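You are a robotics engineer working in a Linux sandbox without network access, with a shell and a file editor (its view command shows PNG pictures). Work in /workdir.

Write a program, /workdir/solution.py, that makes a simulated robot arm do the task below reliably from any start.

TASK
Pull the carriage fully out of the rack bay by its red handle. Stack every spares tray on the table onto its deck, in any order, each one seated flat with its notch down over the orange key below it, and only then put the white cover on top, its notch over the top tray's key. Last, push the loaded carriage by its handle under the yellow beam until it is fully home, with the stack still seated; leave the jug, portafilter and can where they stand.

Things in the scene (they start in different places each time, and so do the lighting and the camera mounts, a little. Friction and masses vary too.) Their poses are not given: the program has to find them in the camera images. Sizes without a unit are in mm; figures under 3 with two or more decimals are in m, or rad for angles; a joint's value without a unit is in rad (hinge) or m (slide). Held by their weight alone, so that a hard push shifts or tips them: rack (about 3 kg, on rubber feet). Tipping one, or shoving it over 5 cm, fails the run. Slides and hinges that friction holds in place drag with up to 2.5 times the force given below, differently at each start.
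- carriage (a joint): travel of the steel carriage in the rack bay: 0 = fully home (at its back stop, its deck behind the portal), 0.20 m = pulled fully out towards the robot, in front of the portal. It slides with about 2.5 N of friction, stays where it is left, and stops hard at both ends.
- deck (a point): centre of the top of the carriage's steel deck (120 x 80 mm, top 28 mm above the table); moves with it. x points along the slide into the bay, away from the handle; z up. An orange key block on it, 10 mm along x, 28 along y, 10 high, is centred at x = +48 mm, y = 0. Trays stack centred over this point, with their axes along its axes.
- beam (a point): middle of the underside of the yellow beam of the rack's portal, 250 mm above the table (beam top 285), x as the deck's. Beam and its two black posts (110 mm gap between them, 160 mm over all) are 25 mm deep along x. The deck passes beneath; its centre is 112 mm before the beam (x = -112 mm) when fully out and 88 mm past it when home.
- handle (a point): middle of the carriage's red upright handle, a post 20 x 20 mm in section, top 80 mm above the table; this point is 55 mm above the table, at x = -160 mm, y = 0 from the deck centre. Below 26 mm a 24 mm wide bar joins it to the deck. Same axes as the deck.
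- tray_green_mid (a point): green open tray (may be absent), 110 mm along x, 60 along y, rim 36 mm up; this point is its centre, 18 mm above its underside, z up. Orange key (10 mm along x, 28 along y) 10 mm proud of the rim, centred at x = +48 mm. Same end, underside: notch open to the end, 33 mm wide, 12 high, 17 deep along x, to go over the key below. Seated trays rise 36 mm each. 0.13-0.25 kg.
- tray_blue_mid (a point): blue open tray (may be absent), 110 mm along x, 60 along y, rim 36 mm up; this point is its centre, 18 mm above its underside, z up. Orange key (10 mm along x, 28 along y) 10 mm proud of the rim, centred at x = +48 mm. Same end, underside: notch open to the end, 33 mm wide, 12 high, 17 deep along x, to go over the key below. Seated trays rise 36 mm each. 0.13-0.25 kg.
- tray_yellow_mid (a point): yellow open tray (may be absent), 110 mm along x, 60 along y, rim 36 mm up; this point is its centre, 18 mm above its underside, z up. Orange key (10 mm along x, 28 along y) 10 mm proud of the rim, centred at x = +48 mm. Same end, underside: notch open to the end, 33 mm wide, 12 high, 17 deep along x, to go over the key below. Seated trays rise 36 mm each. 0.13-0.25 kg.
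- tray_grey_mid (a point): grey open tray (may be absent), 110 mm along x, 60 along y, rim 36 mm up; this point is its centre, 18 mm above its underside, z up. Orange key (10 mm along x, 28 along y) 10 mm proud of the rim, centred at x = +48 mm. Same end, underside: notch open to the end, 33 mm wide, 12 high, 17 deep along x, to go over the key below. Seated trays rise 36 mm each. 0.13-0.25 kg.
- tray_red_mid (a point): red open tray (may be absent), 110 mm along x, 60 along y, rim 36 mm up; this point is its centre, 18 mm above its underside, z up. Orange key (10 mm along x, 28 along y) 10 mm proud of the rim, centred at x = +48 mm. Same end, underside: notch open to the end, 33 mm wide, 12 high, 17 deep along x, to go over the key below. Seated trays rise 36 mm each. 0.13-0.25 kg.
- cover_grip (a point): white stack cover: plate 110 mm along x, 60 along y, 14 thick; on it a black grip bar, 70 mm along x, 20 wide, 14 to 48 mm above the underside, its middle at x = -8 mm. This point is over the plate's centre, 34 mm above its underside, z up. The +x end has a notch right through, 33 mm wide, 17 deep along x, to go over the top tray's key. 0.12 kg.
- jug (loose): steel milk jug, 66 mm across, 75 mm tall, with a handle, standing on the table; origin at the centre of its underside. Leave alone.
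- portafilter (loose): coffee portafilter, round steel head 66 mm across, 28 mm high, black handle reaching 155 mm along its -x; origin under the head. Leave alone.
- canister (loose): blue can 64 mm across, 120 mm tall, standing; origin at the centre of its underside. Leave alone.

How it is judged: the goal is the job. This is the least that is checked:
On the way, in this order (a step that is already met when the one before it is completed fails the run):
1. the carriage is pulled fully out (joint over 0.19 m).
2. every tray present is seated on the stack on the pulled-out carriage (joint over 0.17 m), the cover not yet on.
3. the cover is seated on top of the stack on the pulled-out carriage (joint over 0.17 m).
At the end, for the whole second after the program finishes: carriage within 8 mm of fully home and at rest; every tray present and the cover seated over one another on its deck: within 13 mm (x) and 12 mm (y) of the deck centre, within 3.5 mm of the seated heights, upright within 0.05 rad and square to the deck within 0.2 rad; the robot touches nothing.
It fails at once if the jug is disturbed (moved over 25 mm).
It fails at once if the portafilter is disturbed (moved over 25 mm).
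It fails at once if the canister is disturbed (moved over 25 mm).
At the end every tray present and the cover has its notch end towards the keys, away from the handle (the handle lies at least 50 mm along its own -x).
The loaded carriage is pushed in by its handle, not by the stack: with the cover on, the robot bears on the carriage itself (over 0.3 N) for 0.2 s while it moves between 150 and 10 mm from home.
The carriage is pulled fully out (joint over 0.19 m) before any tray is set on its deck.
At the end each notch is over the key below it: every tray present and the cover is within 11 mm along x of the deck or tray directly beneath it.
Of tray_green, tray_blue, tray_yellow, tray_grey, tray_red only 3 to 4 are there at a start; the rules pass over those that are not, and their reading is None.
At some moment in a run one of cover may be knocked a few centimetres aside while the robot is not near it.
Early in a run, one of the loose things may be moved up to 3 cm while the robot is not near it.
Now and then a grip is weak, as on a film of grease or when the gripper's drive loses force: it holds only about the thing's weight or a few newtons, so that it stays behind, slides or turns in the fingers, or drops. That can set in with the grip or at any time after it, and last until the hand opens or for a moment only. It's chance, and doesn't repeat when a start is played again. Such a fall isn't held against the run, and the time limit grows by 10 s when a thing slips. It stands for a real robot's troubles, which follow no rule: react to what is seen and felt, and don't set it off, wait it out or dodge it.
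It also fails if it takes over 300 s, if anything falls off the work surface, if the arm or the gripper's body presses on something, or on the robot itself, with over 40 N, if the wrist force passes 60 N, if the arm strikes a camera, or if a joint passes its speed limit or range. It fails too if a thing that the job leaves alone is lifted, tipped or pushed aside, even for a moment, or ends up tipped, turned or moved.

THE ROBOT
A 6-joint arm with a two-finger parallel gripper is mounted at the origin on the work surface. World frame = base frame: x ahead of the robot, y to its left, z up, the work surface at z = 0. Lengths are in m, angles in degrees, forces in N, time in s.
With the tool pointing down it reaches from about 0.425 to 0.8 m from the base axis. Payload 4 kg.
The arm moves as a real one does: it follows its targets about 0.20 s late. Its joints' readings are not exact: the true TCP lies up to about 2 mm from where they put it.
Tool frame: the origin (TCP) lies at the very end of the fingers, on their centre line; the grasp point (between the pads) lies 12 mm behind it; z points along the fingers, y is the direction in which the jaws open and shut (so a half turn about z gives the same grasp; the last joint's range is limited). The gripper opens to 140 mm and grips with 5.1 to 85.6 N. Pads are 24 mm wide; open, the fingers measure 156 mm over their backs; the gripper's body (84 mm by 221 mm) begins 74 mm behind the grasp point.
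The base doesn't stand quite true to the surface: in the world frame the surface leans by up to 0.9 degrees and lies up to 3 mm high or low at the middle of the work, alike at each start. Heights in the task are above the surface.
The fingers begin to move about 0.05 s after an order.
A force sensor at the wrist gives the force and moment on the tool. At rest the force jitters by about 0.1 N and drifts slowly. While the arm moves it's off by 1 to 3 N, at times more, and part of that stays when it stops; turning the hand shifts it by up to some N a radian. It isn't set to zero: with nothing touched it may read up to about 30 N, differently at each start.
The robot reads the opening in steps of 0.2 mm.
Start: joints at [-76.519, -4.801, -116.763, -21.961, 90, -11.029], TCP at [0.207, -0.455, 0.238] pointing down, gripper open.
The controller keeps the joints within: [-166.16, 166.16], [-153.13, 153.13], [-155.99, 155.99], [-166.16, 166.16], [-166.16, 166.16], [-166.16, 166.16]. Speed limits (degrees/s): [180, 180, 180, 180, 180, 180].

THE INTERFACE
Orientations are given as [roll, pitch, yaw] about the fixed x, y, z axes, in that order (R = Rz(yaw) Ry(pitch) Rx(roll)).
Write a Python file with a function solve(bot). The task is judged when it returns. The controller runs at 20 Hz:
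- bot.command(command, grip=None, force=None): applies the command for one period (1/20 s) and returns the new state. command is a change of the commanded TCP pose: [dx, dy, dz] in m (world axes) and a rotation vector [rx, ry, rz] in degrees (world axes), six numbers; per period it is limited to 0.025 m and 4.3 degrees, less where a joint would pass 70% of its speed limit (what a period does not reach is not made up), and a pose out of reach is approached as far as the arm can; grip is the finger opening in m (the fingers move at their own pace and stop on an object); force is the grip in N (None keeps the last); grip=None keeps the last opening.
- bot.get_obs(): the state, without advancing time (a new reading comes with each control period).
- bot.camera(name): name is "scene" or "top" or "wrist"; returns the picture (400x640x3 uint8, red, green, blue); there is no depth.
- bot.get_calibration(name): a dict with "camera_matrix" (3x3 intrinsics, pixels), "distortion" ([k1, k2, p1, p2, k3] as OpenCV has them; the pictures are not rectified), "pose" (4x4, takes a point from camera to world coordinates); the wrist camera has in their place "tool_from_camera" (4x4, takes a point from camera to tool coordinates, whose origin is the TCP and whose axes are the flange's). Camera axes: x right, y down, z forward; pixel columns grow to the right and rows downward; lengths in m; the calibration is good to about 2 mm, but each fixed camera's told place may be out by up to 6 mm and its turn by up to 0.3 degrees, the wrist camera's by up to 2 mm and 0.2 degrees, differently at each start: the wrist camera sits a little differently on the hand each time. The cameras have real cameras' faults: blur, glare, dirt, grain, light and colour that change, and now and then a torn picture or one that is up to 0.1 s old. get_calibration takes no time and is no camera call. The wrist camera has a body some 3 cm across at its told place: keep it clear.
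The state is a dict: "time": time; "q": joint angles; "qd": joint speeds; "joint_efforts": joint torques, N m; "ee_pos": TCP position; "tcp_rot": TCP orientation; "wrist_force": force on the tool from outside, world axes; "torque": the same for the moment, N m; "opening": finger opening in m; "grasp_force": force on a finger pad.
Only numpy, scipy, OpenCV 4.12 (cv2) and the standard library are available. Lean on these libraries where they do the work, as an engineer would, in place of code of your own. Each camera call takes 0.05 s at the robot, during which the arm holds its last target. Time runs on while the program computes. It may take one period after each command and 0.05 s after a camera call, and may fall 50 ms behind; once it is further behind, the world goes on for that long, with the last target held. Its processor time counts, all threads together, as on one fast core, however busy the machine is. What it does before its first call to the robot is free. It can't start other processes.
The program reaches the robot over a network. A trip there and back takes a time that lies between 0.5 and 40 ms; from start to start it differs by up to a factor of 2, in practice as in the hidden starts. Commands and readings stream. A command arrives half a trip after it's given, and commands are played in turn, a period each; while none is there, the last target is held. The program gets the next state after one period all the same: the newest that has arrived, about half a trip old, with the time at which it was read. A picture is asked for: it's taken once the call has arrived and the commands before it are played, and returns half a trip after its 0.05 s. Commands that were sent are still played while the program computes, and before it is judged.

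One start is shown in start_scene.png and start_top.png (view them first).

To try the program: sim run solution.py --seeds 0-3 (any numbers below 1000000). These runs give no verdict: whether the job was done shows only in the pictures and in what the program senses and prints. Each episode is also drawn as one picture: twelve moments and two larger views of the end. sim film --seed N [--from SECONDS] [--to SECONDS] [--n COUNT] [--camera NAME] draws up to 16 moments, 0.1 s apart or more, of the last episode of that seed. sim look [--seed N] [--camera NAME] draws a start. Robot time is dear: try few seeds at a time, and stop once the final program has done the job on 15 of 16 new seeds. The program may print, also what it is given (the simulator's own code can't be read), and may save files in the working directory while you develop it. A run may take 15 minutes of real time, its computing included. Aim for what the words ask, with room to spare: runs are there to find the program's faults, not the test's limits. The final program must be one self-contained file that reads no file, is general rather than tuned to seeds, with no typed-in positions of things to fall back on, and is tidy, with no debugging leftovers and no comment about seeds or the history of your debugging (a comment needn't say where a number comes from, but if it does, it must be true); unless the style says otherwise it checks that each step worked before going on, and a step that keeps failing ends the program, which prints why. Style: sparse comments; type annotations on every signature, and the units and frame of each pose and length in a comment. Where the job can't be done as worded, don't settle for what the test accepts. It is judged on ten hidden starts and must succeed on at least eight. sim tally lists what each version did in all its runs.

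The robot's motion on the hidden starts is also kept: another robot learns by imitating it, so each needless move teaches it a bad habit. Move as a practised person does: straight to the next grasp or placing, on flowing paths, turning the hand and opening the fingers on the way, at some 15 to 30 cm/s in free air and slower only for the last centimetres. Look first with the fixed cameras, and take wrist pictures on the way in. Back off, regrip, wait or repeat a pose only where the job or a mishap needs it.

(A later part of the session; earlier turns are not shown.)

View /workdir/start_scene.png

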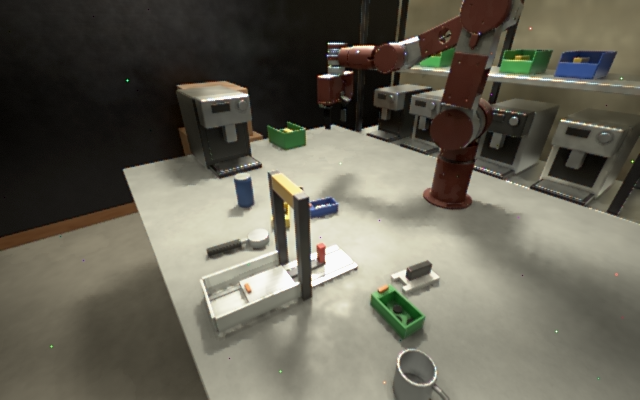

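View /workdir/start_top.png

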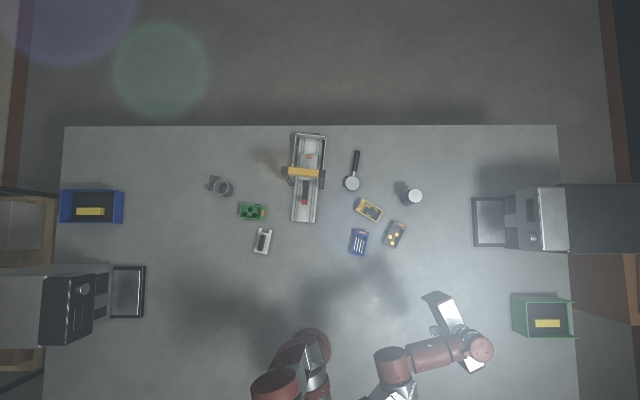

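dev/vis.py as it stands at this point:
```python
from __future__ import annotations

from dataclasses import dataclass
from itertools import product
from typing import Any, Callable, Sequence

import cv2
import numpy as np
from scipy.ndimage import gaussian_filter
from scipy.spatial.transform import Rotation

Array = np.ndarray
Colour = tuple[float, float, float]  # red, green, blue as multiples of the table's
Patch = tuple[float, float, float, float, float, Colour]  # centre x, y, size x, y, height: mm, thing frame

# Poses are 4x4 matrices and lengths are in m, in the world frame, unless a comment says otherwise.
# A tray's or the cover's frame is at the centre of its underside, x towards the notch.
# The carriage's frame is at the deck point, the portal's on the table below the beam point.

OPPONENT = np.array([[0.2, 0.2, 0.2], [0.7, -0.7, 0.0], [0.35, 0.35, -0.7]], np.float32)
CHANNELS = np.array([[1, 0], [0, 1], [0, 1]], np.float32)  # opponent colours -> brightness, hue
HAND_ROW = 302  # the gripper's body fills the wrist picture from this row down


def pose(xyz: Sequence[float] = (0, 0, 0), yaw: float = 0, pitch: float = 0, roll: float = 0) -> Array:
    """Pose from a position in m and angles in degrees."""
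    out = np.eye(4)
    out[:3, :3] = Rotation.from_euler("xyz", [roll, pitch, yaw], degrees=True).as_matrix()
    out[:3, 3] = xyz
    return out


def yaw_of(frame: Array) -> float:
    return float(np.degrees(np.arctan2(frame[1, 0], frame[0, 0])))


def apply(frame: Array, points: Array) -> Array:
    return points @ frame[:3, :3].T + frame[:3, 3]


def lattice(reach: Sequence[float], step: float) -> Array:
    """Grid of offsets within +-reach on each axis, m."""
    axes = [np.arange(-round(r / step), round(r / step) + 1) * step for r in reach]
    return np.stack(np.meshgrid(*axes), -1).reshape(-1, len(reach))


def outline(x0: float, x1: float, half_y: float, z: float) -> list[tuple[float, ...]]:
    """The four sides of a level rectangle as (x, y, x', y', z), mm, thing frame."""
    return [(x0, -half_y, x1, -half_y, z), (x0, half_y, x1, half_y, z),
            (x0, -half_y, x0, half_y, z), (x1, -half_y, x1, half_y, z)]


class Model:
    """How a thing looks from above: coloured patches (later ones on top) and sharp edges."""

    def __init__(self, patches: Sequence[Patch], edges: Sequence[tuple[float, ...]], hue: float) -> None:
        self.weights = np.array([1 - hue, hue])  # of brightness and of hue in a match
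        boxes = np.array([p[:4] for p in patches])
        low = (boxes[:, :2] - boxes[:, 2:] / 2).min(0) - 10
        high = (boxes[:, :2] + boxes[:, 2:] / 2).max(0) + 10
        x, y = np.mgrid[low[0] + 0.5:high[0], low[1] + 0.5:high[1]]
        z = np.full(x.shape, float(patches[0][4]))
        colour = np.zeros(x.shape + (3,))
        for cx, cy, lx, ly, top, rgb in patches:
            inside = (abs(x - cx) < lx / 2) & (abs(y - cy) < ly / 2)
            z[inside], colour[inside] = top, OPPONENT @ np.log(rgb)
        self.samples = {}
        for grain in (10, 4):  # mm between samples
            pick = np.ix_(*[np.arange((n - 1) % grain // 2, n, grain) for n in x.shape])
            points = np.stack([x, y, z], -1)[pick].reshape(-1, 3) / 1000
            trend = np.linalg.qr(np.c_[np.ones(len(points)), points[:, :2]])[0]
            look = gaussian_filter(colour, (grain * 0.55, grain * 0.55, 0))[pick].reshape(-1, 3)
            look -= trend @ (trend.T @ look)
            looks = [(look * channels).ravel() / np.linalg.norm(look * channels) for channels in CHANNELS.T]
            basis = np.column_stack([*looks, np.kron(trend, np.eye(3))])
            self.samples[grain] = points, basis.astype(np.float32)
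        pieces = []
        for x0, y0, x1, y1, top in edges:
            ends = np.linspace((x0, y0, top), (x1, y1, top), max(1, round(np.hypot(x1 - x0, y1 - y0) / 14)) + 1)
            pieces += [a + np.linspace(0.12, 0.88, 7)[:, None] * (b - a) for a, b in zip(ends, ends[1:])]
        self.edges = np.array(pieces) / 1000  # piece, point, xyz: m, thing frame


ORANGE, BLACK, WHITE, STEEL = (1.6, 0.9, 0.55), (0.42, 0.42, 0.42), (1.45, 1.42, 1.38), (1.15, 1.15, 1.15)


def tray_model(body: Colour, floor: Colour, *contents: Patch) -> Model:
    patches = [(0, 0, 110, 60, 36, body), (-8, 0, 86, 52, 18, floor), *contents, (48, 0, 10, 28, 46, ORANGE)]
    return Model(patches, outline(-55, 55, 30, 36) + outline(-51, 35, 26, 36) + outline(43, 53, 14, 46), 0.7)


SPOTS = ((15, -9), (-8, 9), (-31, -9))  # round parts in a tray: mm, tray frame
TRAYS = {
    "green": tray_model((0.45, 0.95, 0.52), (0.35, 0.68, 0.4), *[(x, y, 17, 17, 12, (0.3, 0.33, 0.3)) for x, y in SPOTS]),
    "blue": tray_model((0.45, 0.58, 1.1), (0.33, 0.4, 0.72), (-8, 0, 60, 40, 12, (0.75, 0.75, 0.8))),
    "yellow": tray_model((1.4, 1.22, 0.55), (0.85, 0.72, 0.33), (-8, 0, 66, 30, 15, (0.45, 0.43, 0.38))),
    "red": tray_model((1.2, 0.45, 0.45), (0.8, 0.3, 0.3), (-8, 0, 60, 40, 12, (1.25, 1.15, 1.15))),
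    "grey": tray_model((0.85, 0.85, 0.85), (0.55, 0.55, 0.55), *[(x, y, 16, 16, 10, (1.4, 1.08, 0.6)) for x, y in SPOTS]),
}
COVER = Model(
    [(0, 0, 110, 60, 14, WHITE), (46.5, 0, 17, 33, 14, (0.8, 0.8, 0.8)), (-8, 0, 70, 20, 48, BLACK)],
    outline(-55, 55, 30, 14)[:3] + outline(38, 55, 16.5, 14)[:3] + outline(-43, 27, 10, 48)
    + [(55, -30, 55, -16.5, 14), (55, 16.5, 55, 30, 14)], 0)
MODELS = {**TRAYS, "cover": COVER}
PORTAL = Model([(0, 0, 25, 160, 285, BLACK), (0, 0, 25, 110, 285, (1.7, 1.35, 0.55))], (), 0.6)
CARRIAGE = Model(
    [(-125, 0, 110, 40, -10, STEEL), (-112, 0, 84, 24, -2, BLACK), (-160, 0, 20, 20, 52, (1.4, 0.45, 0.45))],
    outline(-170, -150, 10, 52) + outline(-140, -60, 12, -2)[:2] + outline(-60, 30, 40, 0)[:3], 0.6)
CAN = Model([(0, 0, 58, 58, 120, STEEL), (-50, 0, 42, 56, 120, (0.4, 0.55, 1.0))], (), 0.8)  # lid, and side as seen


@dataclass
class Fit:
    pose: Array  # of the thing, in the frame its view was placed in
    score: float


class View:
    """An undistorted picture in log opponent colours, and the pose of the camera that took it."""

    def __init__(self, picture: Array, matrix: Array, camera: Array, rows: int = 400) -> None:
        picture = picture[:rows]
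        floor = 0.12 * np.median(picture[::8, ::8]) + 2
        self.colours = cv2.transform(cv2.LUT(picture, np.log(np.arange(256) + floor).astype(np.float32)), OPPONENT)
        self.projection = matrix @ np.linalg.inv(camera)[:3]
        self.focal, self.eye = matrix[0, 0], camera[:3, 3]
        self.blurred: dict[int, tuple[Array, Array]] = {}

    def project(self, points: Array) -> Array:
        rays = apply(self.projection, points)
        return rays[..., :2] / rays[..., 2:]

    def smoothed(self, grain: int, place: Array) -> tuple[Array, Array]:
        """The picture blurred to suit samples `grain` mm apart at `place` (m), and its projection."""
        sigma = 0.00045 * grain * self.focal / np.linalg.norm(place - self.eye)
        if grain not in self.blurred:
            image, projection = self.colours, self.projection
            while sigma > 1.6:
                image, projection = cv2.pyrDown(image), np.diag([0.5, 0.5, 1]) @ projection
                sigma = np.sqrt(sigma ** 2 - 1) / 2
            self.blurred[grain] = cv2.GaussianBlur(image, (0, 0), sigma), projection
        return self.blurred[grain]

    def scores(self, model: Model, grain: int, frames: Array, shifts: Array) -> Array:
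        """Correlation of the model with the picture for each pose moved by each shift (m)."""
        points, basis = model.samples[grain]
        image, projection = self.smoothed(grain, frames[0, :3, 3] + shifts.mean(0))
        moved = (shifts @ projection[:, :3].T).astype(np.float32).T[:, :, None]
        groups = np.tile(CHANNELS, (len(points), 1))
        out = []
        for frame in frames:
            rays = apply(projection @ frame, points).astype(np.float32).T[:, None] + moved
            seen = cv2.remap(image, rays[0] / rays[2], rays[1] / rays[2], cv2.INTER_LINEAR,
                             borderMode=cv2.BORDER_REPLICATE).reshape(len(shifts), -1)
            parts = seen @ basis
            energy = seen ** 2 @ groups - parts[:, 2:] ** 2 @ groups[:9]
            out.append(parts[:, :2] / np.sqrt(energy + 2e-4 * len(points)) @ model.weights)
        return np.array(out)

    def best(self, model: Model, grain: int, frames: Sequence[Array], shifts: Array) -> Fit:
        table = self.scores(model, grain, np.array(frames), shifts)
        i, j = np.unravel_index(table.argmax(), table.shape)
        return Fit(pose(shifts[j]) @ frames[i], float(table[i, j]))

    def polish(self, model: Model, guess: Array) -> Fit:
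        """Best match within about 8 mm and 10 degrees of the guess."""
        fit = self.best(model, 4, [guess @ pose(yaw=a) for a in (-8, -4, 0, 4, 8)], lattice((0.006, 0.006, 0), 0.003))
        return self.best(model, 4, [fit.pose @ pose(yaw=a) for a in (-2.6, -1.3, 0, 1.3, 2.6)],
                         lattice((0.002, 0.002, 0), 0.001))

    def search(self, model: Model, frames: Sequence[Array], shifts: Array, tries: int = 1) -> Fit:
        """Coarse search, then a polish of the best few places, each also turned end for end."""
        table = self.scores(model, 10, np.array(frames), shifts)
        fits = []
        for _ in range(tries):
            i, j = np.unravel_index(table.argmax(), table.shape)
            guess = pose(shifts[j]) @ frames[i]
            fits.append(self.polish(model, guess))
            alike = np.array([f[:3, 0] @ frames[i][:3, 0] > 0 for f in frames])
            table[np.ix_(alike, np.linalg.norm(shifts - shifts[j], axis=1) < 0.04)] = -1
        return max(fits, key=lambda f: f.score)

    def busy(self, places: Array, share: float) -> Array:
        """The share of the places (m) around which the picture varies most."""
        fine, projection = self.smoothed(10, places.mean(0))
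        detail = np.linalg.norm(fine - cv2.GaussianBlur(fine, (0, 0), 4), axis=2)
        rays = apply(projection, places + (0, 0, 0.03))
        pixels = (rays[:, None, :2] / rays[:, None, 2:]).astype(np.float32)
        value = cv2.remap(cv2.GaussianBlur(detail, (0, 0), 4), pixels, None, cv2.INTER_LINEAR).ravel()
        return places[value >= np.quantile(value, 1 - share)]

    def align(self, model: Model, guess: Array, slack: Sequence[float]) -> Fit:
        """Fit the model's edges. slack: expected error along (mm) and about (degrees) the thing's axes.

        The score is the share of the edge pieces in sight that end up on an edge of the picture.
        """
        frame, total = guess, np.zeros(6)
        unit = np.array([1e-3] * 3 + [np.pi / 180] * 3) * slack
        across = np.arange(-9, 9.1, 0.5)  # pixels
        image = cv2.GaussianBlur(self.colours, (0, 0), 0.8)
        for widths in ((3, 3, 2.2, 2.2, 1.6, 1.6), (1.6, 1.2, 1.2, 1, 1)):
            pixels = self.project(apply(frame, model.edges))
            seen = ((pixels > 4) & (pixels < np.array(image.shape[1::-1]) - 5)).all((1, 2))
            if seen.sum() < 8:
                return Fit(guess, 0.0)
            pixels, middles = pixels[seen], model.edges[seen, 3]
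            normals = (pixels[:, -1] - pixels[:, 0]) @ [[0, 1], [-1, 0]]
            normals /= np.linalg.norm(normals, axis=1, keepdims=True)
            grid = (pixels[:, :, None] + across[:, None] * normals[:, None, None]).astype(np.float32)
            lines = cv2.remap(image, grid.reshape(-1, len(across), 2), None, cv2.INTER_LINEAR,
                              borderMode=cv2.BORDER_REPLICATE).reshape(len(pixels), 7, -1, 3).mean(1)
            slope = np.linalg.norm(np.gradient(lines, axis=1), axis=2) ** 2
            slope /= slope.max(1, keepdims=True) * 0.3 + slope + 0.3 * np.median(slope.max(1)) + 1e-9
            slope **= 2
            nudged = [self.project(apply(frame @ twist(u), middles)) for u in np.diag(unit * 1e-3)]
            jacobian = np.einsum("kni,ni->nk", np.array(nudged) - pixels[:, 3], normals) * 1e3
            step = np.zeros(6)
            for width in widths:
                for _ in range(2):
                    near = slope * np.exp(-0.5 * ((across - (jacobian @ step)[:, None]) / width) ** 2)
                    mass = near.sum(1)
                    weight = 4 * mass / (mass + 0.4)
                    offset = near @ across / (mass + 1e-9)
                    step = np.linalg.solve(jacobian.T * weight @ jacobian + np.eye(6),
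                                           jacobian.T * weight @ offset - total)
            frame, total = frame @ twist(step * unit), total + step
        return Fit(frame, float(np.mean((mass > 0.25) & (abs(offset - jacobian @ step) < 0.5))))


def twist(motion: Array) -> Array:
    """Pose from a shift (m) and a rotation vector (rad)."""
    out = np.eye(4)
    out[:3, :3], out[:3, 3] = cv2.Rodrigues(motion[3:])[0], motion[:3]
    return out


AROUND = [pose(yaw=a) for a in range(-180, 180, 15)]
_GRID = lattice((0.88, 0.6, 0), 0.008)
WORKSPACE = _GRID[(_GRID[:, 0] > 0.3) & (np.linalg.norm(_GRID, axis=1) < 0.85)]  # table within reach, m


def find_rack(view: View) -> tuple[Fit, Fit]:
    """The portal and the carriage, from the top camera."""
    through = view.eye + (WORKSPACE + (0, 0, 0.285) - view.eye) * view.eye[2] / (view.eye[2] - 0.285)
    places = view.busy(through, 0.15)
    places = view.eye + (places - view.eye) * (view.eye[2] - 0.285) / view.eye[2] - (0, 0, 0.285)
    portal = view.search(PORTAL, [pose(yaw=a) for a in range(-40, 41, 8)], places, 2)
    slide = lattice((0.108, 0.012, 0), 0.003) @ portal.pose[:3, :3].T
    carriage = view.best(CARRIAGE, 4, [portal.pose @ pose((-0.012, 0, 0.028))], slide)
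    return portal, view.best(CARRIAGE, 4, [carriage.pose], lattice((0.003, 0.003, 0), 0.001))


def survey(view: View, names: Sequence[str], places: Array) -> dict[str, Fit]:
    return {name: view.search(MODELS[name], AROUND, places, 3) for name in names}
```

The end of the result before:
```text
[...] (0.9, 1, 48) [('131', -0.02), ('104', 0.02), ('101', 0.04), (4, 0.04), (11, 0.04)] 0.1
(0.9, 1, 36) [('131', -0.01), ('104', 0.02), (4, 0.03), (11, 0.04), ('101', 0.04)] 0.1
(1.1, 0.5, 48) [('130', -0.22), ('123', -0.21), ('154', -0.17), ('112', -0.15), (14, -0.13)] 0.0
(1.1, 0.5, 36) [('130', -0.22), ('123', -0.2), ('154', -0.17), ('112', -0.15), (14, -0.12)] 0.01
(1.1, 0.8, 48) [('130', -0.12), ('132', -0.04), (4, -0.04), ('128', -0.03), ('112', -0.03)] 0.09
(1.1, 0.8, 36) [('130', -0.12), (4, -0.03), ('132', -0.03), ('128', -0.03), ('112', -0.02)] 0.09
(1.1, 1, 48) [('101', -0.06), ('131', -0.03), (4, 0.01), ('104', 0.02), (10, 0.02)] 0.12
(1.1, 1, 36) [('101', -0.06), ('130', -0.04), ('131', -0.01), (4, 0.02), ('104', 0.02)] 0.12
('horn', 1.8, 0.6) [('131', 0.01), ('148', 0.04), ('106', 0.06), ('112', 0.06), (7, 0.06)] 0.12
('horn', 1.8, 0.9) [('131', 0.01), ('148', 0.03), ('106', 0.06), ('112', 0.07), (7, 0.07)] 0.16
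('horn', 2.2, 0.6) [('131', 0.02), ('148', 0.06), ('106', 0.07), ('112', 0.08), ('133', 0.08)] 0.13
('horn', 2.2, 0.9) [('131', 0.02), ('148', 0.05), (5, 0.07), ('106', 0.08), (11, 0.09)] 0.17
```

```bash
cd /workdir; python3 - <<'E'
s=open('dev/vis.py').read()
s=s.replace('''    [(0, 0, 110, 60, 14, WHITE), (46.5, 0, 17, 33, 14, (0.8, 0.8, 0.8)), (-8, 0, 70, 20, 48, BLACK)],
''','''    [(0, 0, 110, 60, 14, WHITE), (42, 0, 26, 60, 14, STRESSED), (-50, 0, 10, 60, 14, STRESSED),
     (46.5, 0, 17, 33, 14, (0.7, 0.7, 0.7)), (-8, 0, 70, 20, 44, (0.55, 0.55, 0.55))],
''').replace("\n\n\ndef tray_model","\nSTRESSED = (2.1, 2.08, 2.05)  # overdone, so that the cover's two ends decide its heading\n\n\ndef tray_model")
s=s[:s.index("AROUND = ")]
open('dev/part1.py','w').write(s)
E
cat > dev/part2.py <<'E'
class Failed(Exception):
    """A step that cannot be completed."""


class Slipped(Exception):
    """The grip has lost, or no longer controls, what it held."""


# A hand state is [x, y, z of the TCP in m, yaw, lean in degrees]; a positive lean points the fingers forwards.
PERIOD = 0.05  # s
SPEED, TURN_RATE = 0.27, 78.0  # m/s and degrees/s in free air
PAD = 0.012  # m from the TCP back to the grasp point
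UP = np.array([0, 0, 1.0, 0, 0])


def hand_frame(state: Array) -> Array:
    """Frame at the TCP with x towards the wrist camera and z up the fingers."""
    return pose(state[:3], state[3], -state[4])


def wrap(angle: float) -> float:
    return (angle + 180) % 360 - 180


def stroke(change: Array, seconds: float, ramp: float = 0.4) -> Array:
    """Steps, one a period, that make a change of hand state in seconds + ramp with smooth ends."""
    shape = np.convolve(np.ones(max(1, int(np.ceil(seconds / PERIOD)))), np.hanning(round(ramp / PERIOD) + 2)[1:-1])
    return np.outer(shape / shape.sum(), change)


def overlay(*parts: tuple[int, Array]) -> Array:
    """Sum of strokes, each given with the period in which it starts."""
    total = np.zeros((max(start + len(steps) for start, steps in parts), 5))
    for start, steps in parts:
        total[start:start + len(steps)] += steps
    return total


class Arm:
    """Plays overlapping strokes, so that moves flow into each other and can be corrected under way."""

    def __init__(self, bot: Any) -> None:
        self.bot = bot
        self.obs = bot.get_obs()
        self.target = np.array([0.207, -0.455, 0.238, self.obs["tcp_rot"][2], 0.0])  # the stated start
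        self.plan = np.zeros((0, 5))
        self.opening, self.squeeze = 0.14, 20.0  # m, N
        self.watch: Callable[[], None] | None = None

    @property
    def goal(self) -> Array:
        return self.target + self.plan.sum(0)

    @property
    def frame(self) -> Array:
        """Measured hand frame."""
        roll, pitch, yaw = self.obs["tcp_rot"]
        return pose(self.obs["ee_pos"], yaw, pitch, roll) @ pose(roll=180)

    @property
    def force(self) -> Array:
        return np.array(self.obs["wrist_force"])

    def add(self, steps: Array, start: int = 0) -> None:
        self.plan = overlay((0, self.plan), (start, steps))

    def aim(self, goal: Array, speed: float = SPEED, ramp: float = 0.3, start: int = 0) -> None:
        """Add the stroke that makes the planned motion end at goal."""
        change = goal - self.goal
        seconds = max(np.linalg.norm(change[:3]) / speed, np.linalg.norm(change[3:]) / TURN_RATE)
        self.add(stroke(change, seconds, ramp), start)

    def brake(self) -> None:
        fade = np.array([0.75, 0.5, 0.25])[:len(self.plan), None]
        self.plan = self.plan[:3] * fade

    def step(self) -> None:
        change = self.plan[0] if len(self.plan) else np.zeros(5)
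        turn = hand_frame(self.target + change)[:3, :3] @ hand_frame(self.target)[:3, :3].T
        self.obs = self.bot.command(np.r_[change[:3], Rotation.from_matrix(turn).as_rotvec(degrees=True)],
                                    grip=self.opening, force=self.squeeze)
        self.target, self.plan = self.target + change, self.plan[1:]
        if self.watch:
            self.watch()

    def run(self, periods: int) -> None:
        for _ in range(periods):
            self.step()

    def arrive(self, within: float = 0.002) -> None:
        """Finish the plan and let the lagging arm come within a distance (m) of its end."""
        self.run(len(self.plan))
        for _ in range(12):
            if np.linalg.norm(self.obs["ee_pos"] - self.target[:3]) < within:
                return
            self.step()

    def close(self, width: float, force: float, each: Callable[[], None] | None = None) -> bool:
        """Close the fingers; true if they stop on something of the width (m)."""
        self.opening, self.squeeze = 0.0, force
        for count in range(40):
            before = self.obs["opening"]
            self.step()
            if each:
                each()
            if self.obs["opening"] < width - 0.006:
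                return False
            if count > 2 and before - self.obs["opening"] < 0.0005:
                break
        return abs(self.obs["opening"] - width) < 0.005

    def release(self, opening: float) -> None:
        """Start opening the fingers to a width (m) and return once they have let go."""
        self.watch, self.opening = None, opening
        held = self.obs["opening"]
        for _ in range(12):
            self.step()
            if self.obs["opening"] > min(held + 0.008, opening - 0.003):
                return


@dataclass
class Block:
    """An obstacle standing on the table."""
    frame: Array
    half: tuple[float, float]  # m along its x and y
    top: float  # m, world z

    def distance(self, points: Array) -> Array:
        outside = np.maximum(abs((points[..., :2] - self.frame[:2, 3]) @ self.frame[:2, :2]) - self.half, 0)
        return np.sqrt((outside ** 2).sum(-1) + np.maximum(points[..., 2] - self.top, 0) ** 2)


def ring(half_x: float, half_y: float, z: float, x: float = 0) -> Array:
    """Points around a level rectangle, m, hand frame."""
    corners = np.array([(1, 1), (-1, 1), (-1, -1), (1, -1), (1, 1)]) * (half_x, half_y) + (x, 0)
    flat = np.vstack([np.linspace(a, b, int(np.linalg.norm(b - a) / 0.02) + 1, endpoint=False)
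                      for a, b in zip(corners, corners[1:])])
    return np.c_[flat, np.full(len(flat), z)]


BODY = ring(0.042, 0.111, 0.086)
HAND = np.vstack([ring(0.054, 0.123, 0.08), ring(0.015, 0.015, 0.166, 0.069), ring(0.012, 0.052, 0)])  # body padded


def route(start: Array, goal: Array, hover: float, sink: float, shape: Array, blocks: Sequence[Block],
          back: Array) -> tuple[Array, int]:
    """Steps of the quickest clear arch between hand states, and the period in which it is over the goal.

    It is over the goal at the height hover (m) and sinks at `sink` m/s. It may bow out along the unit vector back.
    """
    level = (goal - start) * (1, 1, 0, 1, 1)
    seconds = max(np.linalg.norm(level[:2]) / SPEED, np.linalg.norm(level[3:]) / TURN_RATE)
    across = stroke(level, seconds)
    phase = np.r_[0, np.cumsum(stroke(np.ones(1), seconds))]
    bow = np.outer(np.diff(4 * phase * (1 - phase)), np.r_[back[:2], 0, 0, 0])
    lowest = max(start[2], hover + 0.4 * sink / 4)
    options = product((0, 0.025, 0.05, 0.08, 0.12), (0, 3, 5, 8, 12, 17), (0, 0.02, 0.04, 0.06, 0.09))
    for extra, delay, depth in sorted(options, key=lambda o: 9 * o[0] + PERIOD * o[1] + 5 * o[2]):
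        rise, fall = lowest + extra - start[2], lowest + extra - goal[2]
        down = stroke(-UP * fall, fall / sink)
        over = delay + len(across)
        early = int(np.searchsorted(-np.cumsum(down[:, 2]), lowest + extra - hover))
        steps = overlay((0, stroke(UP * rise, rise / 0.22, 0.3)), (delay, across + depth * bow),
                        (max(over - early, 0), down))
        states = (start + np.cumsum(steps, 0))[:over]
        turns = Rotation.from_euler("yz", states[:, [4, 3]] * (-1, 1), degrees=True).as_matrix()
        points = shape @ turns.transpose(0, 2, 1) + states[:, None, :3]
        scale = (1, 1, 0, 0.001, 0.001)
        from_ends = np.minimum(*[np.linalg.norm((states - end) * scale, axis=1) for end in (start, goal)])
        margin = np.minimum(0.012, 0.5 * from_ends - 0.001)
        if all((block.distance(points).min(1) >= margin).all() for block in blocks):
            return steps, max(over, early)
    raise Failed("there is no clear way for the hand")


@dataclass(frozen=True)
class Grip:
    """How a kind of thing is held and stacked, m."""
    width: float
    opening: float
    height: float  # of the TCP over the thing's underside
    top: float


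TRAY_GRIP, COVER_GRIP = Grip(0.060, 0.088, 0.012, 0.046), Grip(0.020, 0.052, 0.022, 0.048)
TRAY_RISE, KEY_HEIGHT = 0.036, 0.010  # m
TRAVEL, DECK_HOME, DECK_HEIGHT = 0.200, 0.088, 0.028  # m; the deck's home is along x of the portal
HANDLE = np.array([-0.160, 0, 0.030])  # where the pads take it: m, carriage frame
TRIES = 5
AROUND = [pose(yaw=a) for a in range(-180, 180, 15)]
_GRID = lattice((0.88, 0.6, 0), 0.008)
WORKSPACE = _GRID[(_GRID[:, 0] > 0.3) & (np.linalg.norm(_GRID, axis=1) < 0.85)]  # places on the table, m


def grip_for(name: str) -> Grip:
    return COVER_GRIP if name == "cover" else TRAY_GRIP


def level(frame: Array) -> Array:
    return pose(frame[:3, 3], yaw_of(frame))


def tilt_of(frame: Array) -> float:
    return float(np.degrees(np.arccos(np.clip(frame[2, 2], -1, 1))))


def gap(a: Array, b: Array) -> float:
    """Level distance between two poses, m."""
    return float(np.linalg.norm(a[:2, 3] - b[:2, 3]))


class Job:
    def __init__(self, bot: Any) -> None:
        self.bot, self.arm = bot, Arm(bot)
        self.top, wrist = bot.get_calibration("top"), bot.get_calibration("wrist")
        self.top_pose = np.array(self.top["pose"])
        self.matrix = np.array(wrist["camera_matrix"])
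        self.mount = pose(roll=180) @ wrist["tool_from_camera"]  # wrist camera in the hand frame
        self.rectify = cv2.initUndistortRectifyMap(self.matrix, np.array(wrist["distortion"]), None, self.matrix,
                                                   (640, 400), cv2.CV_16SC2)
        self.portal, self.deck, self.can = np.eye(4), np.eye(4), np.eye(4)
        self.loose: dict[str, Array] = {}  # poses of the things still on the table
        self.stacked: list[str] = []
        self.seat = np.eye(4)  # where the next thing's underside belongs

    # Looking

    def top_view(self, count: int = 1) -> View:
        picture = np.median([self.bot.camera("top") for _ in range(count)], 0).astype(np.uint8)
        return View(picture, self.top["camera_matrix"], self.top_pose)

    def wrist_view(self, in_hand: bool = False) -> View:
        """A wrist picture placed in the world frame, or in the hand frame."""
        picture = cv2.medianBlur(self.bot.camera("wrist"), 3)
        self.arm.obs = self.bot.get_obs()
        camera = self.mount if in_hand else self.arm.frame @ self.mount
        return View(cv2.remap(picture, *self.rectify, cv2.INTER_LINEAR), self.matrix, camera, HAND_ROW)

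    def free_places(self, view: View) -> Array:
        """Places beside the rack (m) where the top camera shows something."""
        local = apply(np.linalg.inv(self.portal), WORKSPACE)
        return view.busy(WORKSPACE[(abs(local[:, 1]) > 0.09) | (local[:, 0] < -0.22)], 0.2)

    def survey(self) -> None:
        """Find the rack, the trays, the cover and the can with the top camera."""
        for _ in range(TRIES):
            view = self.top_view(3)
            portal = view.search(PORTAL, [pose(yaw=a) for a in range(-40, 41, 8)], view.busy(WORKSPACE, 0.15, 0.285), 2)
            slide = lattice((0.108, 0.012, 0), 0.003) @ portal.pose[:3, :3].T
            carriage = view.best(CARRIAGE, 4, [portal.pose @ pose((DECK_HOME - TRAVEL / 2, 0, DECK_HEIGHT))], slide)
            carriage = view.best(CARRIAGE, 4, [carriage.pose], lattice((0.003, 0.003, 0), 0.001))
            self.portal, self.deck = portal.pose, carriage.pose
            places = self.free_places(view)
            fits = {name: view.search(model, AROUND, places, 3) for name, model in {**MODELS, "can": CAN}.items()}
            found: dict[str, Array] = {}
            for name in sorted(fits, key=lambda n: -fits[n].score):
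                if fits[name].score > 0.5 and all(gap(fits[name].pose, other) > 0.07 for other in found.values()):
                    found[name] = fits[name].pose
            if min(portal.score, carriage.score) > 0.55 and {"cover", "can"} <= set(found) and len(found) >= 5:
                self.can = found.pop("can")
                self.loose = found
                return
        raise Failed("the top camera does not show the rack, the cover, the can and three trays")

    def update_loose(self, name: str) -> None:
        """Look again from above at the thing to be fetched next and at the can: they may have been moved."""
        view = self.top_view()
        known = self.loose[name]
        fit = view.search(MODELS[name], [known @ pose(yaw=a) for a in range(-60, 61, 15)],
                          lattice((0.08, 0.08, 0), 0.008))
        if fit.score > 0.5:
            self.loose[name] = fit.pose
        can = view.search(CAN, [self.can], lattice((0.04, 0.04, 0), 0.008))
        if can.score > 0.55:
            self.can = can.pose

    def see_carriage(self, reach: float) -> Array | None:
        """The deck's pose from the wrist, if within reach (m) of where it is thought to be."""
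        view = self.wrist_view()
        rough = view.search(CARRIAGE, [self.deck], lattice((reach, 0.024, 0), 0.008) @ self.deck[:3, :3].T)
        pivot = pose(HANDLE)
        fit = max((view.align(CARRIAGE, rough.pose @ pivot @ pose(yaw=a) @ np.linalg.inv(pivot), (3, 6, 4, 0.5, 0.5, 3))
                   for a in (-2, 0, 2)), key=lambda f: f.score)
        if rough.score < 0.5 or fit.score < 0.35:
            return None
        return pose(apply(fit.pose, HANDLE), yaw_of(fit.pose)) @ np.linalg.inv(pivot)

    def see_loose(self, name: str) -> Array | None:
        """The pose of a thing on the table below the hand."""
        view, model, known = self.wrist_view(), MODELS[name], self.loose[name]
        rough = view.search(model, [known @ pose(yaw=a + b) for a in (0, 180) for b in range(-45, 46, 15)],
                            lattice((0.056, 0.056, 0), 0.008), 2)
        if rough.score < 0.5:
            return None
        fit = view.refine(model, rough.pose, (3, 3, 3, 0.7, 0.7, 3))
        return level(fit.pose if fit.score > 0.5 else rough.pose)

    def see_held(self, name: str, guess: Array) -> Array:
        """The held thing's pose in the hand frame; it may have slid or turned between the pads."""
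        model = MODELS[name]
        for _ in range(3):
            view = self.wrist_view(in_hand=True)
            fit = view.refine(model, guess, (3, 1.5, 3, 0.5, 2, 0.7))
            if fit.score > 0.45:
                return fit.pose
        raise Slipped(f"the {name} one is not where it was gripped")

    # Moving

    def blocks(self, without: str = "") -> list[Block]:
        out = [Block(self.portal, (0.0125, 0.08), 0.285), Block(self.can, (0.034, 0.034), 0.125),
               Block(self.deck @ pose(HANDLE), (0.01, 0.01), self.deck[2, 3] + 0.052),
               Block(self.deck, (0.06, 0.04), self.seat[2, 3] + (0.048 - 0.036 if "cover" in self.stacked else KEY_HEIGHT))]
        return out + [Block(p, (0.06, 0.035), p[2, 3] + 0.05) for name, p in self.loose.items() if name != without]

    def travel(self, goal: Array, hover: float, sink: float = 0.17, load: Array | None = None) -> int:
        """Plan a flowing move to a hand state; returns the periods until the hand is sent over it."""
        shape = HAND if load is None else np.vstack([HAND, apply(load, ring(0.055, 0.03, 0))])
        steps, over = route(self.arm.goal, goal, hover, sink, shape, self.blocks(), -self.portal[:3, 0])
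        self.arm.add(steps)
        return over

    def reachable_yaw(self, frame: Array) -> float:
        """The hand's yaw (degrees) nearest to the frame's that the last joint allows there."""
        x, y = frame[:2, 3]
        base = np.degrees(np.arctan2(y, x) - np.arcsin(0.096 / np.hypot(x, y)))  # the arm's plane is 96 mm off axis
        return base + float(np.clip(wrap(yaw_of(frame) - base), -164, 164))

    # The carriage

    def joint(self) -> float:
        """The carriage's travel from home, m."""
        return DECK_HOME - float(apply(np.linalg.inv(self.portal), self.deck[:3, 3])[0])

    def handle_state(self, ahead: float = 0) -> Array:
        """Hand state on the handle once moved `ahead` m; near home it leans back to keep the camera off the beam."""
        lean = 15 * (1 - (self.joint() - ahead) / TRAVEL)
        pads = self.deck @ pose(HANDLE + (ahead, 0, 0), pitch=-lean)
        return np.r_[apply(pads, np.array([0, 0, -PAD])), yaw_of(self.deck), lean]

    def take_handle(self, first: bool) -> bool:
        arm = self.arm
        arm.opening = 0.056
        goal = self.handle_state()
        if first:
            goal = goal + np.r_[self.deck[:3, :3] @ (-0.03, 0, 0.04), 0, 0]
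        arm.run(self.travel(goal, self.deck[2, 3] + 0.1) + 1)
        seen = self.see_carriage(0.024) 
        for _ in range(2):
            if seen is None:
                arm.brake()
                arm.arrive()
                seen = self.see_carriage(0.1)
        if seen is None:
            return False
        if first:
            error = apply(seen, HANDLE) - apply(self.deck, HANDLE)
            self.top_pose[:2, 3] += error[:2]
            for frame in (self.can, *self.loose.values()):
                frame[:2, 3] += error[:2]
            self.portal = seen @ pose((self.joint() - DECK_HOME, 0, -DECK_HEIGHT))
        self.deck = seen
        arm.aim(self.handle_state(), 0.12)
        arm.arrive(0.004)
        self.zero = arm.force
        return arm.close(0.020, 20, self.comply)

    def comply(self) -> None:
        """Give way to the force across the slide."""
        axis = self.deck[:3, 0]
        load = self.arm.force - self.zero
        self.arm.add(np.r_[np.clip((load - axis * (axis @ load)) * 2e-5, -3e-4, 3e-4), 0, 0][None])

    def slide(self, sense: int) -> bool:
        """With the handle gripped, move the carriage to its stop: +1 home, -1 out."""
        arm, axis = self.arm, self.deck[:3, 0]
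        distance = self.joint() if sense > 0 else TRAVEL - self.joint()
        begin = apply(arm.frame, np.array([0, 0, PAD]))
        here = self.handle_state()
        creep = 0.018  # m/s
        fast = stroke(np.ones(1), max(distance - 0.007, 0) / 0.15, 0.5)[:, 0] * max(distance - 0.007, 0)
        peak = len(fast) // 2
        steps = np.r_[fast, np.zeros(18)]
        steps[peak:] = np.maximum(steps[peak:], creep * PERIOD)
        path = np.array([self.handle_state(sense * s) for s in np.cumsum(steps)])
        arm.add(np.diff(path, axis=0, prepend=here[None]))
        drags, stopped = [], False
        for _ in range(len(steps) + 4):
            arm.step()
            self.comply()
            moved = sense * axis @ (apply(arm.frame, np.array([0, 0, PAD])) - begin)
            drag = -sense * axis @ (arm.force - self.zero)
            if arm.obs["opening"] < 0.015:
                break
            if drag > 22 or (moved > distance - 0.012 and drag > np.median(drags or [6]) + 5):
                stopped = True
                break
            if moved > 0.004:
                drags.append(drag)
        arm.plan = np.zeros((0, 5))
        lead = axis @ (arm.target[:3] - arm.obs["ee_pos"])
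        arm.add(stroke(np.r_[-axis * lead, 0, 0], 0, 0.1))
        arm.run(2)
        end = apply(arm.frame, np.array([0, 0, PAD]))
        self.deck = pose(axis * sense * moved) @ self.deck
        seen = self.see_carriage(0.032)
        arm.release(0.056)
        if seen is None:
            return False
        if stopped and moved > 0.1:
            line = sense * (end - begin)
            heading = pose(end, np.degrees(np.arctan2(line[1], line[0])))
            offset = apply(np.linalg.inv(heading), apply(seen, HANDLE))
            self.mount[1, 3] -= offset[1]
            seen = heading @ pose(offset * (1, 0, 1) - HANDLE)
        self.deck = seen
        done = stopped and abs(self.joint() - (sense < 0) * TRAVEL) < 0.012
        if done:
            self.portal = self.deck @ pose(((sense < 0) * TRAVEL - DECK_HOME, 0, -DECK_HEIGHT))
        return done

    def move_carriage(self, sense: int) -> None:
        for attempt in range(TRIES):
            if self.take_handle(first=sense < 0 and attempt == 0) and self.slide(sense):
                return
            print("the handle slipped or was missed; taking it again")
            self.arm.release(0.056)
        raise Failed("the carriage does not reach its stop")

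    # The stack

    def grasp_state(self, name: str) -> Array:
        thing = self.loose[name]
        for shift in (0, -0.008, 0.008):  # m along the thing
            hand = thing @ pose((shift, 0, grip_for(name).height))
            if Block(self.can, (0, 0), 0.125).distance(apply(hand, BODY)).min() > 0.04 or hand[2, 3] > 0.045:
                return np.r_[hand[:3, 3], self.reachable_yaw(hand), 0]
        raise Failed(f"the {name} one is too near the can to be gripped")

    def pick(self, name: str) -> bool:
        arm, grip = self.arm, grip_for(name)
        for _ in range(3):
            goal = self.grasp_state(name)
            over = self.travel(goal, goal[2] + 0.085)
            arm.run(min(over, 8))
            arm.opening = grip.opening
            arm.run(over - 7)
            seen = self.see_loose(name)
            if seen is not None:
                self.loose[name] = seen
                change = self.grasp_state(name) - goal
                if np.linalg.norm(change[:2]) < 0.014 and abs(change[3]) < 10:
                    arm.aim(goal + change, ramp=0.25)
                    arm.arrive(0.005)
                    return arm.close(grip.width, 30)
            arm.brake()
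            arm.arrive(0.01)
        return False

    def place_state(self, held: Array, seat: Array, above: float) -> Array:
        """Hand state that has the held thing `above` m over the seat; the pads square it to the hand."""
        pitch = float(np.degrees(np.arctan2(held[0, 2], held[2, 2])))
        hand = seat @ pose((0, 0, above)) @ np.linalg.inv(pose(held[:3, 3] * (1, 0, 1), pitch=pitch))
        return np.r_[hand[:3, 3], self.reachable_yaw(hand), pitch]

    def touch_down(self, floor: float) -> bool:
        """Sink until the load is felt to land, expecting that at the TCP height floor (m)."""
        arm = self.arm
        forces = [arm.force[2]]
        while True:
            left = arm.target[2] - floor
            pace = np.clip(0.012 + 5 * (left - 0.001), 0.012, 0.04) * PERIOD
            planned = -arm.plan[0, 2] if len(arm.plan) else 0
            arm.add(-UP[None] * max(pace - planned, 0))
            arm.step()
            landed = arm.force[2] - np.median(forces[:8]) > 3.5 and arm.obs["ee_pos"][2] < floor + 0.02
            forces.append(arm.force[2])
            if landed or left < -0.009:
                break
        arm.plan = UP[None] * (arm.obs["ee_pos"][2] - arm.target[2]) * 0.8
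        return bool(landed)

    def carry(self, name: str) -> None:
        arm, grip = self.arm, grip_for(name)
        origin = self.loose.pop(name)
        held = pose((np.linalg.inv(arm.frame) @ origin)[:3, 3] * (1, 0, 1))

        def watch() -> None:
            if abs(arm.obs["opening"] - grip.width) > 0.007:
                raise Slipped(f"the {name} one has left the fingers")

        arm.watch = watch
        held = self.see_held(name, held)
        self.mount[1, 3] -= 0.5 * held[1, 3]
        goal = self.place_state(held, self.seat, KEY_HEIGHT + 0.002)
        goal[4] = 0
        over = self.travel(goal, goal[2] + 0.018, 0.1, held)
        arm.run(over - 5)
        held = self.see_held(name, held)
        if tilt_of(held) > 5:
            raise Slipped("turned")
        goal = self.place_state(held, self.seat, KEY_HEIGHT + 0.002)
        arm.aim(goal, ramp=0.25)
        arm.run(len(arm.plan) - 3)
        floor = goal[2] - KEY_HEIGHT - 0.002
        landed = self.touch_down(floor)
        height = arm.obs["ee_pos"][2] - floor
        print(name, "landed", landed, round(height * 1000, 1))
        arm.release(grip.opening)
        view = self.wrist_view()
        fit = view.refine(MODELS[name], self.seat, (3, 2, 3, 1, 2, 1))
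        self.stacked.append(name)
        self.seat = self.seat @ pose((0, 0, TRAY_RISE + 0.6 * height))

    def run(self) -> None:
        self.survey()
        self.seat = self.deck
        self.move_carriage(-1)
        self.seat = self.deck @ pose((-0.001, 0, 0))
        while self.loose:
            trays = [name for name in self.loose if name != "cover"]
            name = max(trays, key=lambda n: gap(self.loose[n], self.deck)) if trays else "cover"
            self.update_loose(name)
            if not self.pick(name):
                raise Failed("pick")
            self.carry(name)
        self.move_carriage(1)
        self.arm.aim(self.arm.goal + np.r_[self.deck[:3, :3] @ (-0.05, 0, 0.03), 0, 0], 0.15)
        self.arm.arrive(0.005)


def solve(bot: Any) -> None:
    cv2.setNumThreads(1)
    try:
        Job(bot).run()
        print("done: the stack is loaded and the carriage is home")
    except (Failed, Slipped) as error:
        print(f"stopped: {error}")
E
python3 - <<'E'
s=open('/workdir/dev/part1.py').read()
s=s.replace('''share: float) -> Array:
        """The share of the places (m) around which the picture varies most."""''','''share: float, height: float = 0.03) -> Array:
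        """The share of the places (m) at which, `height` m up, the picture varies most."""''').replace("places + (0, 0, 0.03)","places + (0, 0, height)")
s=s.replace('''

def twist(''','''
    def refine(self, model: Model, guess: Array, slack: Sequence[float]) -> Fit:
        """The best edge fit from a few starts around the guess."""
        starts = [(0, 0, 0), (0.002, 0, 0), (-0.002, 0, 0), (0, 0.0015, 0), (0, -0.0015, 0)]  # m, thing frame
        return max((self.align(model, guess @ pose(start), slack) for start in starts), key=lambda f: f.score)


def twist(''')
open('/workdir/dev/part1.py','w').write(s)
E
cat dev/part1.py dev/part2.py > solution.py
cat > dev/run.py <<'E'
import sys,os,pickle,time,traceback
sys.path.insert(0,'/workdir')
import numpy as np, solution as S
class Rec:
    def __init__(s,b): s.b=b;s.log=[];s.pics=[];s.ev=[];s.job=None
    def command(s,c,grip=None,force=None):
        o=s.b.command(c,grip=grip,force=force);s.log.append((np.array(c),grip,o,s.job.arm.target.copy()));return o
    def get_obs(s): return s.b.get_obs()
    def get_calibration(s,n): return s.b.get_calibration(n)
    def camera(s,n):
        a=s.b.get_obs();im=s.b.camera(n);s.pics.append((n,im,a,s.b.get_obs(),s.job.mount.copy()));return im
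def desc(r):
    if isinstance(r,S.Fit): return f'[{r.score:.2f}] '+desc(r.pose)
    if isinstance(r,np.ndarray) and r.shape==(4,4): return '(%.1f %.1f %.1f | r%.1f p%.1f y%.2f)'%(*r[:3,3]*1e3,*S.Rotation.from_matrix(r[:3,:3]).as_euler('xyz',degrees=True))
    if isinstance(r,np.ndarray): return str(r.round(3))
    if isinstance(r,float): return '%.4f'%r
    return str(r)[:60]
def solve(bot):
    R=Rec(bot);lines=[];fits=[]
    def now(): return R.log[-1][2]['time'] if R.log else 0
    def hook(cls,n):
        f=getattr(cls,n)
        def g(self,*a,**k):
            if n=='survey': R.job=self
            t=time.process_time();r=f(self,*a,**k)
            if cls is S.View:
                nm=[k for k,v in {**S.MODELS,'carriage':S.CARRIAGE,'portal':S.PORTAL,'can':S.CAN}.items() if v is a[0]]
                fits.append((len(R.pics)-1,n,nm[0] if nm else '?',r.pose,r.score,self.projection,a[1] if n=='refine' else None))
                lines.append(f'{now():6.2f}     pic{len(R.pics)-1} {n} {nm} {desc(r)} {time.process_time()-t:.3f}s')
            else: lines.append(f'{now():6.2f} {n} {[desc(x) for x in a if isinstance(x,(str,int))]} -> {desc(r)}'+(f' deck {desc(self.deck)} j {self.joint():.4f} mount {self.mount[1,3]*1e3:.2f}' if n in('slide','take_handle','survey') else '')+(f' seat {desc(self.seat)} hand {desc(self.arm.frame)}' if n=='touch_down' else ''))
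            return r
        setattr(cls,n,g)
    for n in ('search','refine'): hook(S.View,n)
    for n,f in list(vars(S.Job).items()):
        if callable(f) and n not in('__init__','blocks','joint','handle_state','comply','reachable_yaw','wrist_view','top_view','free_places','place_state','grasp_state','run','fixed_view'): hook(S.Job,n)
    def pr(*a): lines.append(f'{now():6.2f} PRINT '+' '.join(map(str,a)));print(f'{now():.1f}',*a)
    S.print=pr
    try: S.solve(R)
    except Exception: pr(traceback.format_exc())
    finally:
        pid=os.getpid();print('pid',pid)
        open(f'/workdir/runs/{pid}.txt','w').write('\n'.join(lines)+'\n')
        end={n:bot.camera(n) for n in('scene','top','wrist')}
        pickle.dump(dict(log=R.log,pics=R.pics,fits=fits,end=end,cal={n:bot.get_calibration(n) for n in('scene','top','wrist')}),open(f'/workdir/runs/{pid}.pkl','wb'))
E
cat > dev/go.sh <<'E'
#!/bin/bash
cd /workdir; mkdir -p runs
sim run ${2:-dev/run.py} --seeds $1 > out.txt
python3 - <<'P'
import re,os
t=open('/workdir/out.txt').read()
for b in re.split(r'(?m)^(?=seed \d+:)',t):
    m=re.match(r'seed (\d+):',b);p=re.search(r'pid (\d+)',b)
    if m and p:
        for e in('txt','pkl'):
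            if os.path.exists(f'runs/{p[1]}.{e}'): os.replace(f'runs/{p[1]}.{e}',f'runs/s{m[1]}.{e}')
print(re.sub(r'peaks \(.*?\)|\n\s+pid \d+|\n  printed:','',t))
P
E
chmod +x dev/go.sh; dev/go.sh 3; cat runs/s3.txt
```

```text
seed 3: ran (13.96 s, 0.67 s of it while the program computed)
  : {'wrist_N': 16.61, 'joint_speed': 0.28}
    8.1 the handle slipped or was missed; taking it again
    8.9 the handle slipped or was missed; taking it again
    10.0 the handle slipped or was missed; taking it again
    11.1 the handle slipped or was missed; taking it again
    12.2 the handle slipped or was missed; taking it again
    12.4 stopped: the carriage does not reach its stop
seed 3 drawn, picture: /workdir/pics/film_18_3.png
1 run

  0.00     pic2 search ['portal'] [0.85] (701.0 -16.0 0.0 | r0.0 p0.0 y2.70) 0.032s
  0.00     pic2 search ['green'] [0.84] (458.0 208.0 0.0 | r0.0 p0.0 y54.70) 0.076s
  0.00     pic2 search ['blue'] [0.80] (464.0 -214.0 0.0 | r0.0 p0.0 y-16.30) 0.080s
  0.00     pic2 search ['yellow'] [0.85] (611.0 -257.0 0.0 | r0.0 p0.0 y-49.00) 0.080s
  0.00     pic2 search ['red'] [0.33] (517.0 450.0 0.0 | r0.0 p0.0 y-101.00) 0.080s
  0.00     pic2 search ['grey'] [0.71] (495.0 381.0 0.0 | r0.0 p0.0 y-114.70) 0.080s
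  0.00     pic2 search ['cover'] [0.85] (493.0 -380.0 0.0 | r0.0 p0.0 y-107.70) 0.076s
  0.00     pic2 search ['can'] [0.82] (667.0 -442.0 0.0 | r0.0 p0.0 y-76.40) 0.080s
  0.00 survey [] -> None deck (787.9 -11.9 28.0 | r0.0 p0.0 y2.70) j 0.0010 mount 0.36
  0.00 travel [] -> 51
  3.49     pic3 search ['carriage'] [0.79] (788.5 -1.9 28.0 | r0.0 p0.0 y2.70) 0.003s
  3.49 see_carriage [] -> (788.4 -1.6 16.7 | r0.0 p0.0 y2.98)
  4.88 take_handle [] -> True deck (788.4 -1.6 16.7 | r0.0 p0.0 y2.98) j 0.0010 mount 0.36
  7.83     pic4 search ['carriage'] [0.40] (597.8 -13.8 16.7 | r0.0 p0.0 y1.68) 0.004s
  7.83 see_carriage [] -> None
  8.06 slide ['-1'] -> False deck (585.8 -12.2 16.7 | r0.0 p0.0 y2.98) j 0.2038 mount 0.36
  8.06 PRINT the handle slipped or was missed; taking it again
  8.11 travel [] -> 8
  8.56     pic5 search ['carriage'] [0.45] (577.9 -14.6 16.7 | r0.0 p0.0 y1.68) 0.004s
  8.56 see_carriage [] -> None
  8.88     pic6 search ['carriage'] [0.44] (580.9 -14.6 16.7 | r0.0 p0.0 y1.68) 0.004s
  8.88 see_carriage [] -> None
  8.88     pic7 search ['carriage'] [0.43] (580.9 -14.6 16.7 | r0.0 p0.0 y1.68) 0.004s
  8.88 see_carriage [] -> None
  8.88 take_handle [] -> False deck (585.8 -12.2 16.7 | r0.0 p0.0 y2.98) j 0.2038 mount 0.36
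  8.88 PRINT the handle slipped or was missed; taking it again
  9.09 travel [] -> 8
  9.54     pic8 search ['carriage'] [0.45] (579.9 -11.6 16.7 | r0.0 p0.0 y2.98) 0.007s
  9.54 see_carriage [] -> None
  9.97     pic9 search ['carriage'] [0.43] (581.9 -14.6 16.7 | r0.0 p0.0 y1.68) 0.006s
  9.97 see_carriage [] -> None
  9.97     pic10 search ['carriage'] [0.43] (580.9 -14.6 16.7 | r0.0 p0.0 y1.68) 0.005s
  9.97 see_carriage [] -> None
  9.97 take_handle [] -> False deck (585.8 -12.2 16.7 | r0.0 p0.0 y2.98) j 0.2038 mount 0.36
  9.97 PRINT the handle slipped or was missed; taking it again
 10.18 travel [] -> 8
 10.62     pic11 search ['carriage'] [0.46] (579.9 -12.6 16.7 | r0.0 p0.0 y2.98) 0.004s
 10.62 see_carriage [] -> None
 11.06     pic12 search ['carriage'] [0.43] (581.9 -14.6 16.7 | r0.0 p0.0 y1.68) 0.004s
 11.06 see_carriage [] -> None
 11.06     pic13 search ['carriage'] [0.43] (579.9 -14.6 16.7 | r0.0 p0.0 y1.68) 0.004s
 11.06 see_carriage [] -> None
 11.06 take_handle [] -> False deck (585.8 -12.2 16.7 | r0.0 p0.0 y2.98) j 0.2038 mount 0.36
 11.06 PRINT the handle slipped or was missed; taking it again
 11.27 travel [] -> 8
 11.72     pic14 search ['carriage'] [0.45] (579.9 -11.6 16.7 | r0.0 p0.0 y2.98) 0.004s
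 11.72 see_carriage [] -> None
 12.20     pic15 search ['carriage'] [0.43] (580.9 -14.6 16.7 | r0.0 p0.0 y1.68) 0.004s
 12.20 see_carriage [] -> None
 12.20     pic16 search ['carriage'] [0.43] (580.9 -14.6 16.7 | r0.0 p0.0 y1.68) 0.008s
 12.20 see_carriage [] -> None
 12.20 take_handle [] -> False deck (585.8 -12.2 16.7 | r0.0 p0.0 y2.98) j 0.2038 mount 0.36
 12.20 PRINT the handle slipped or was missed; taking it again
 12.41 PRINT stopped: the carriage does not reach its stop
```

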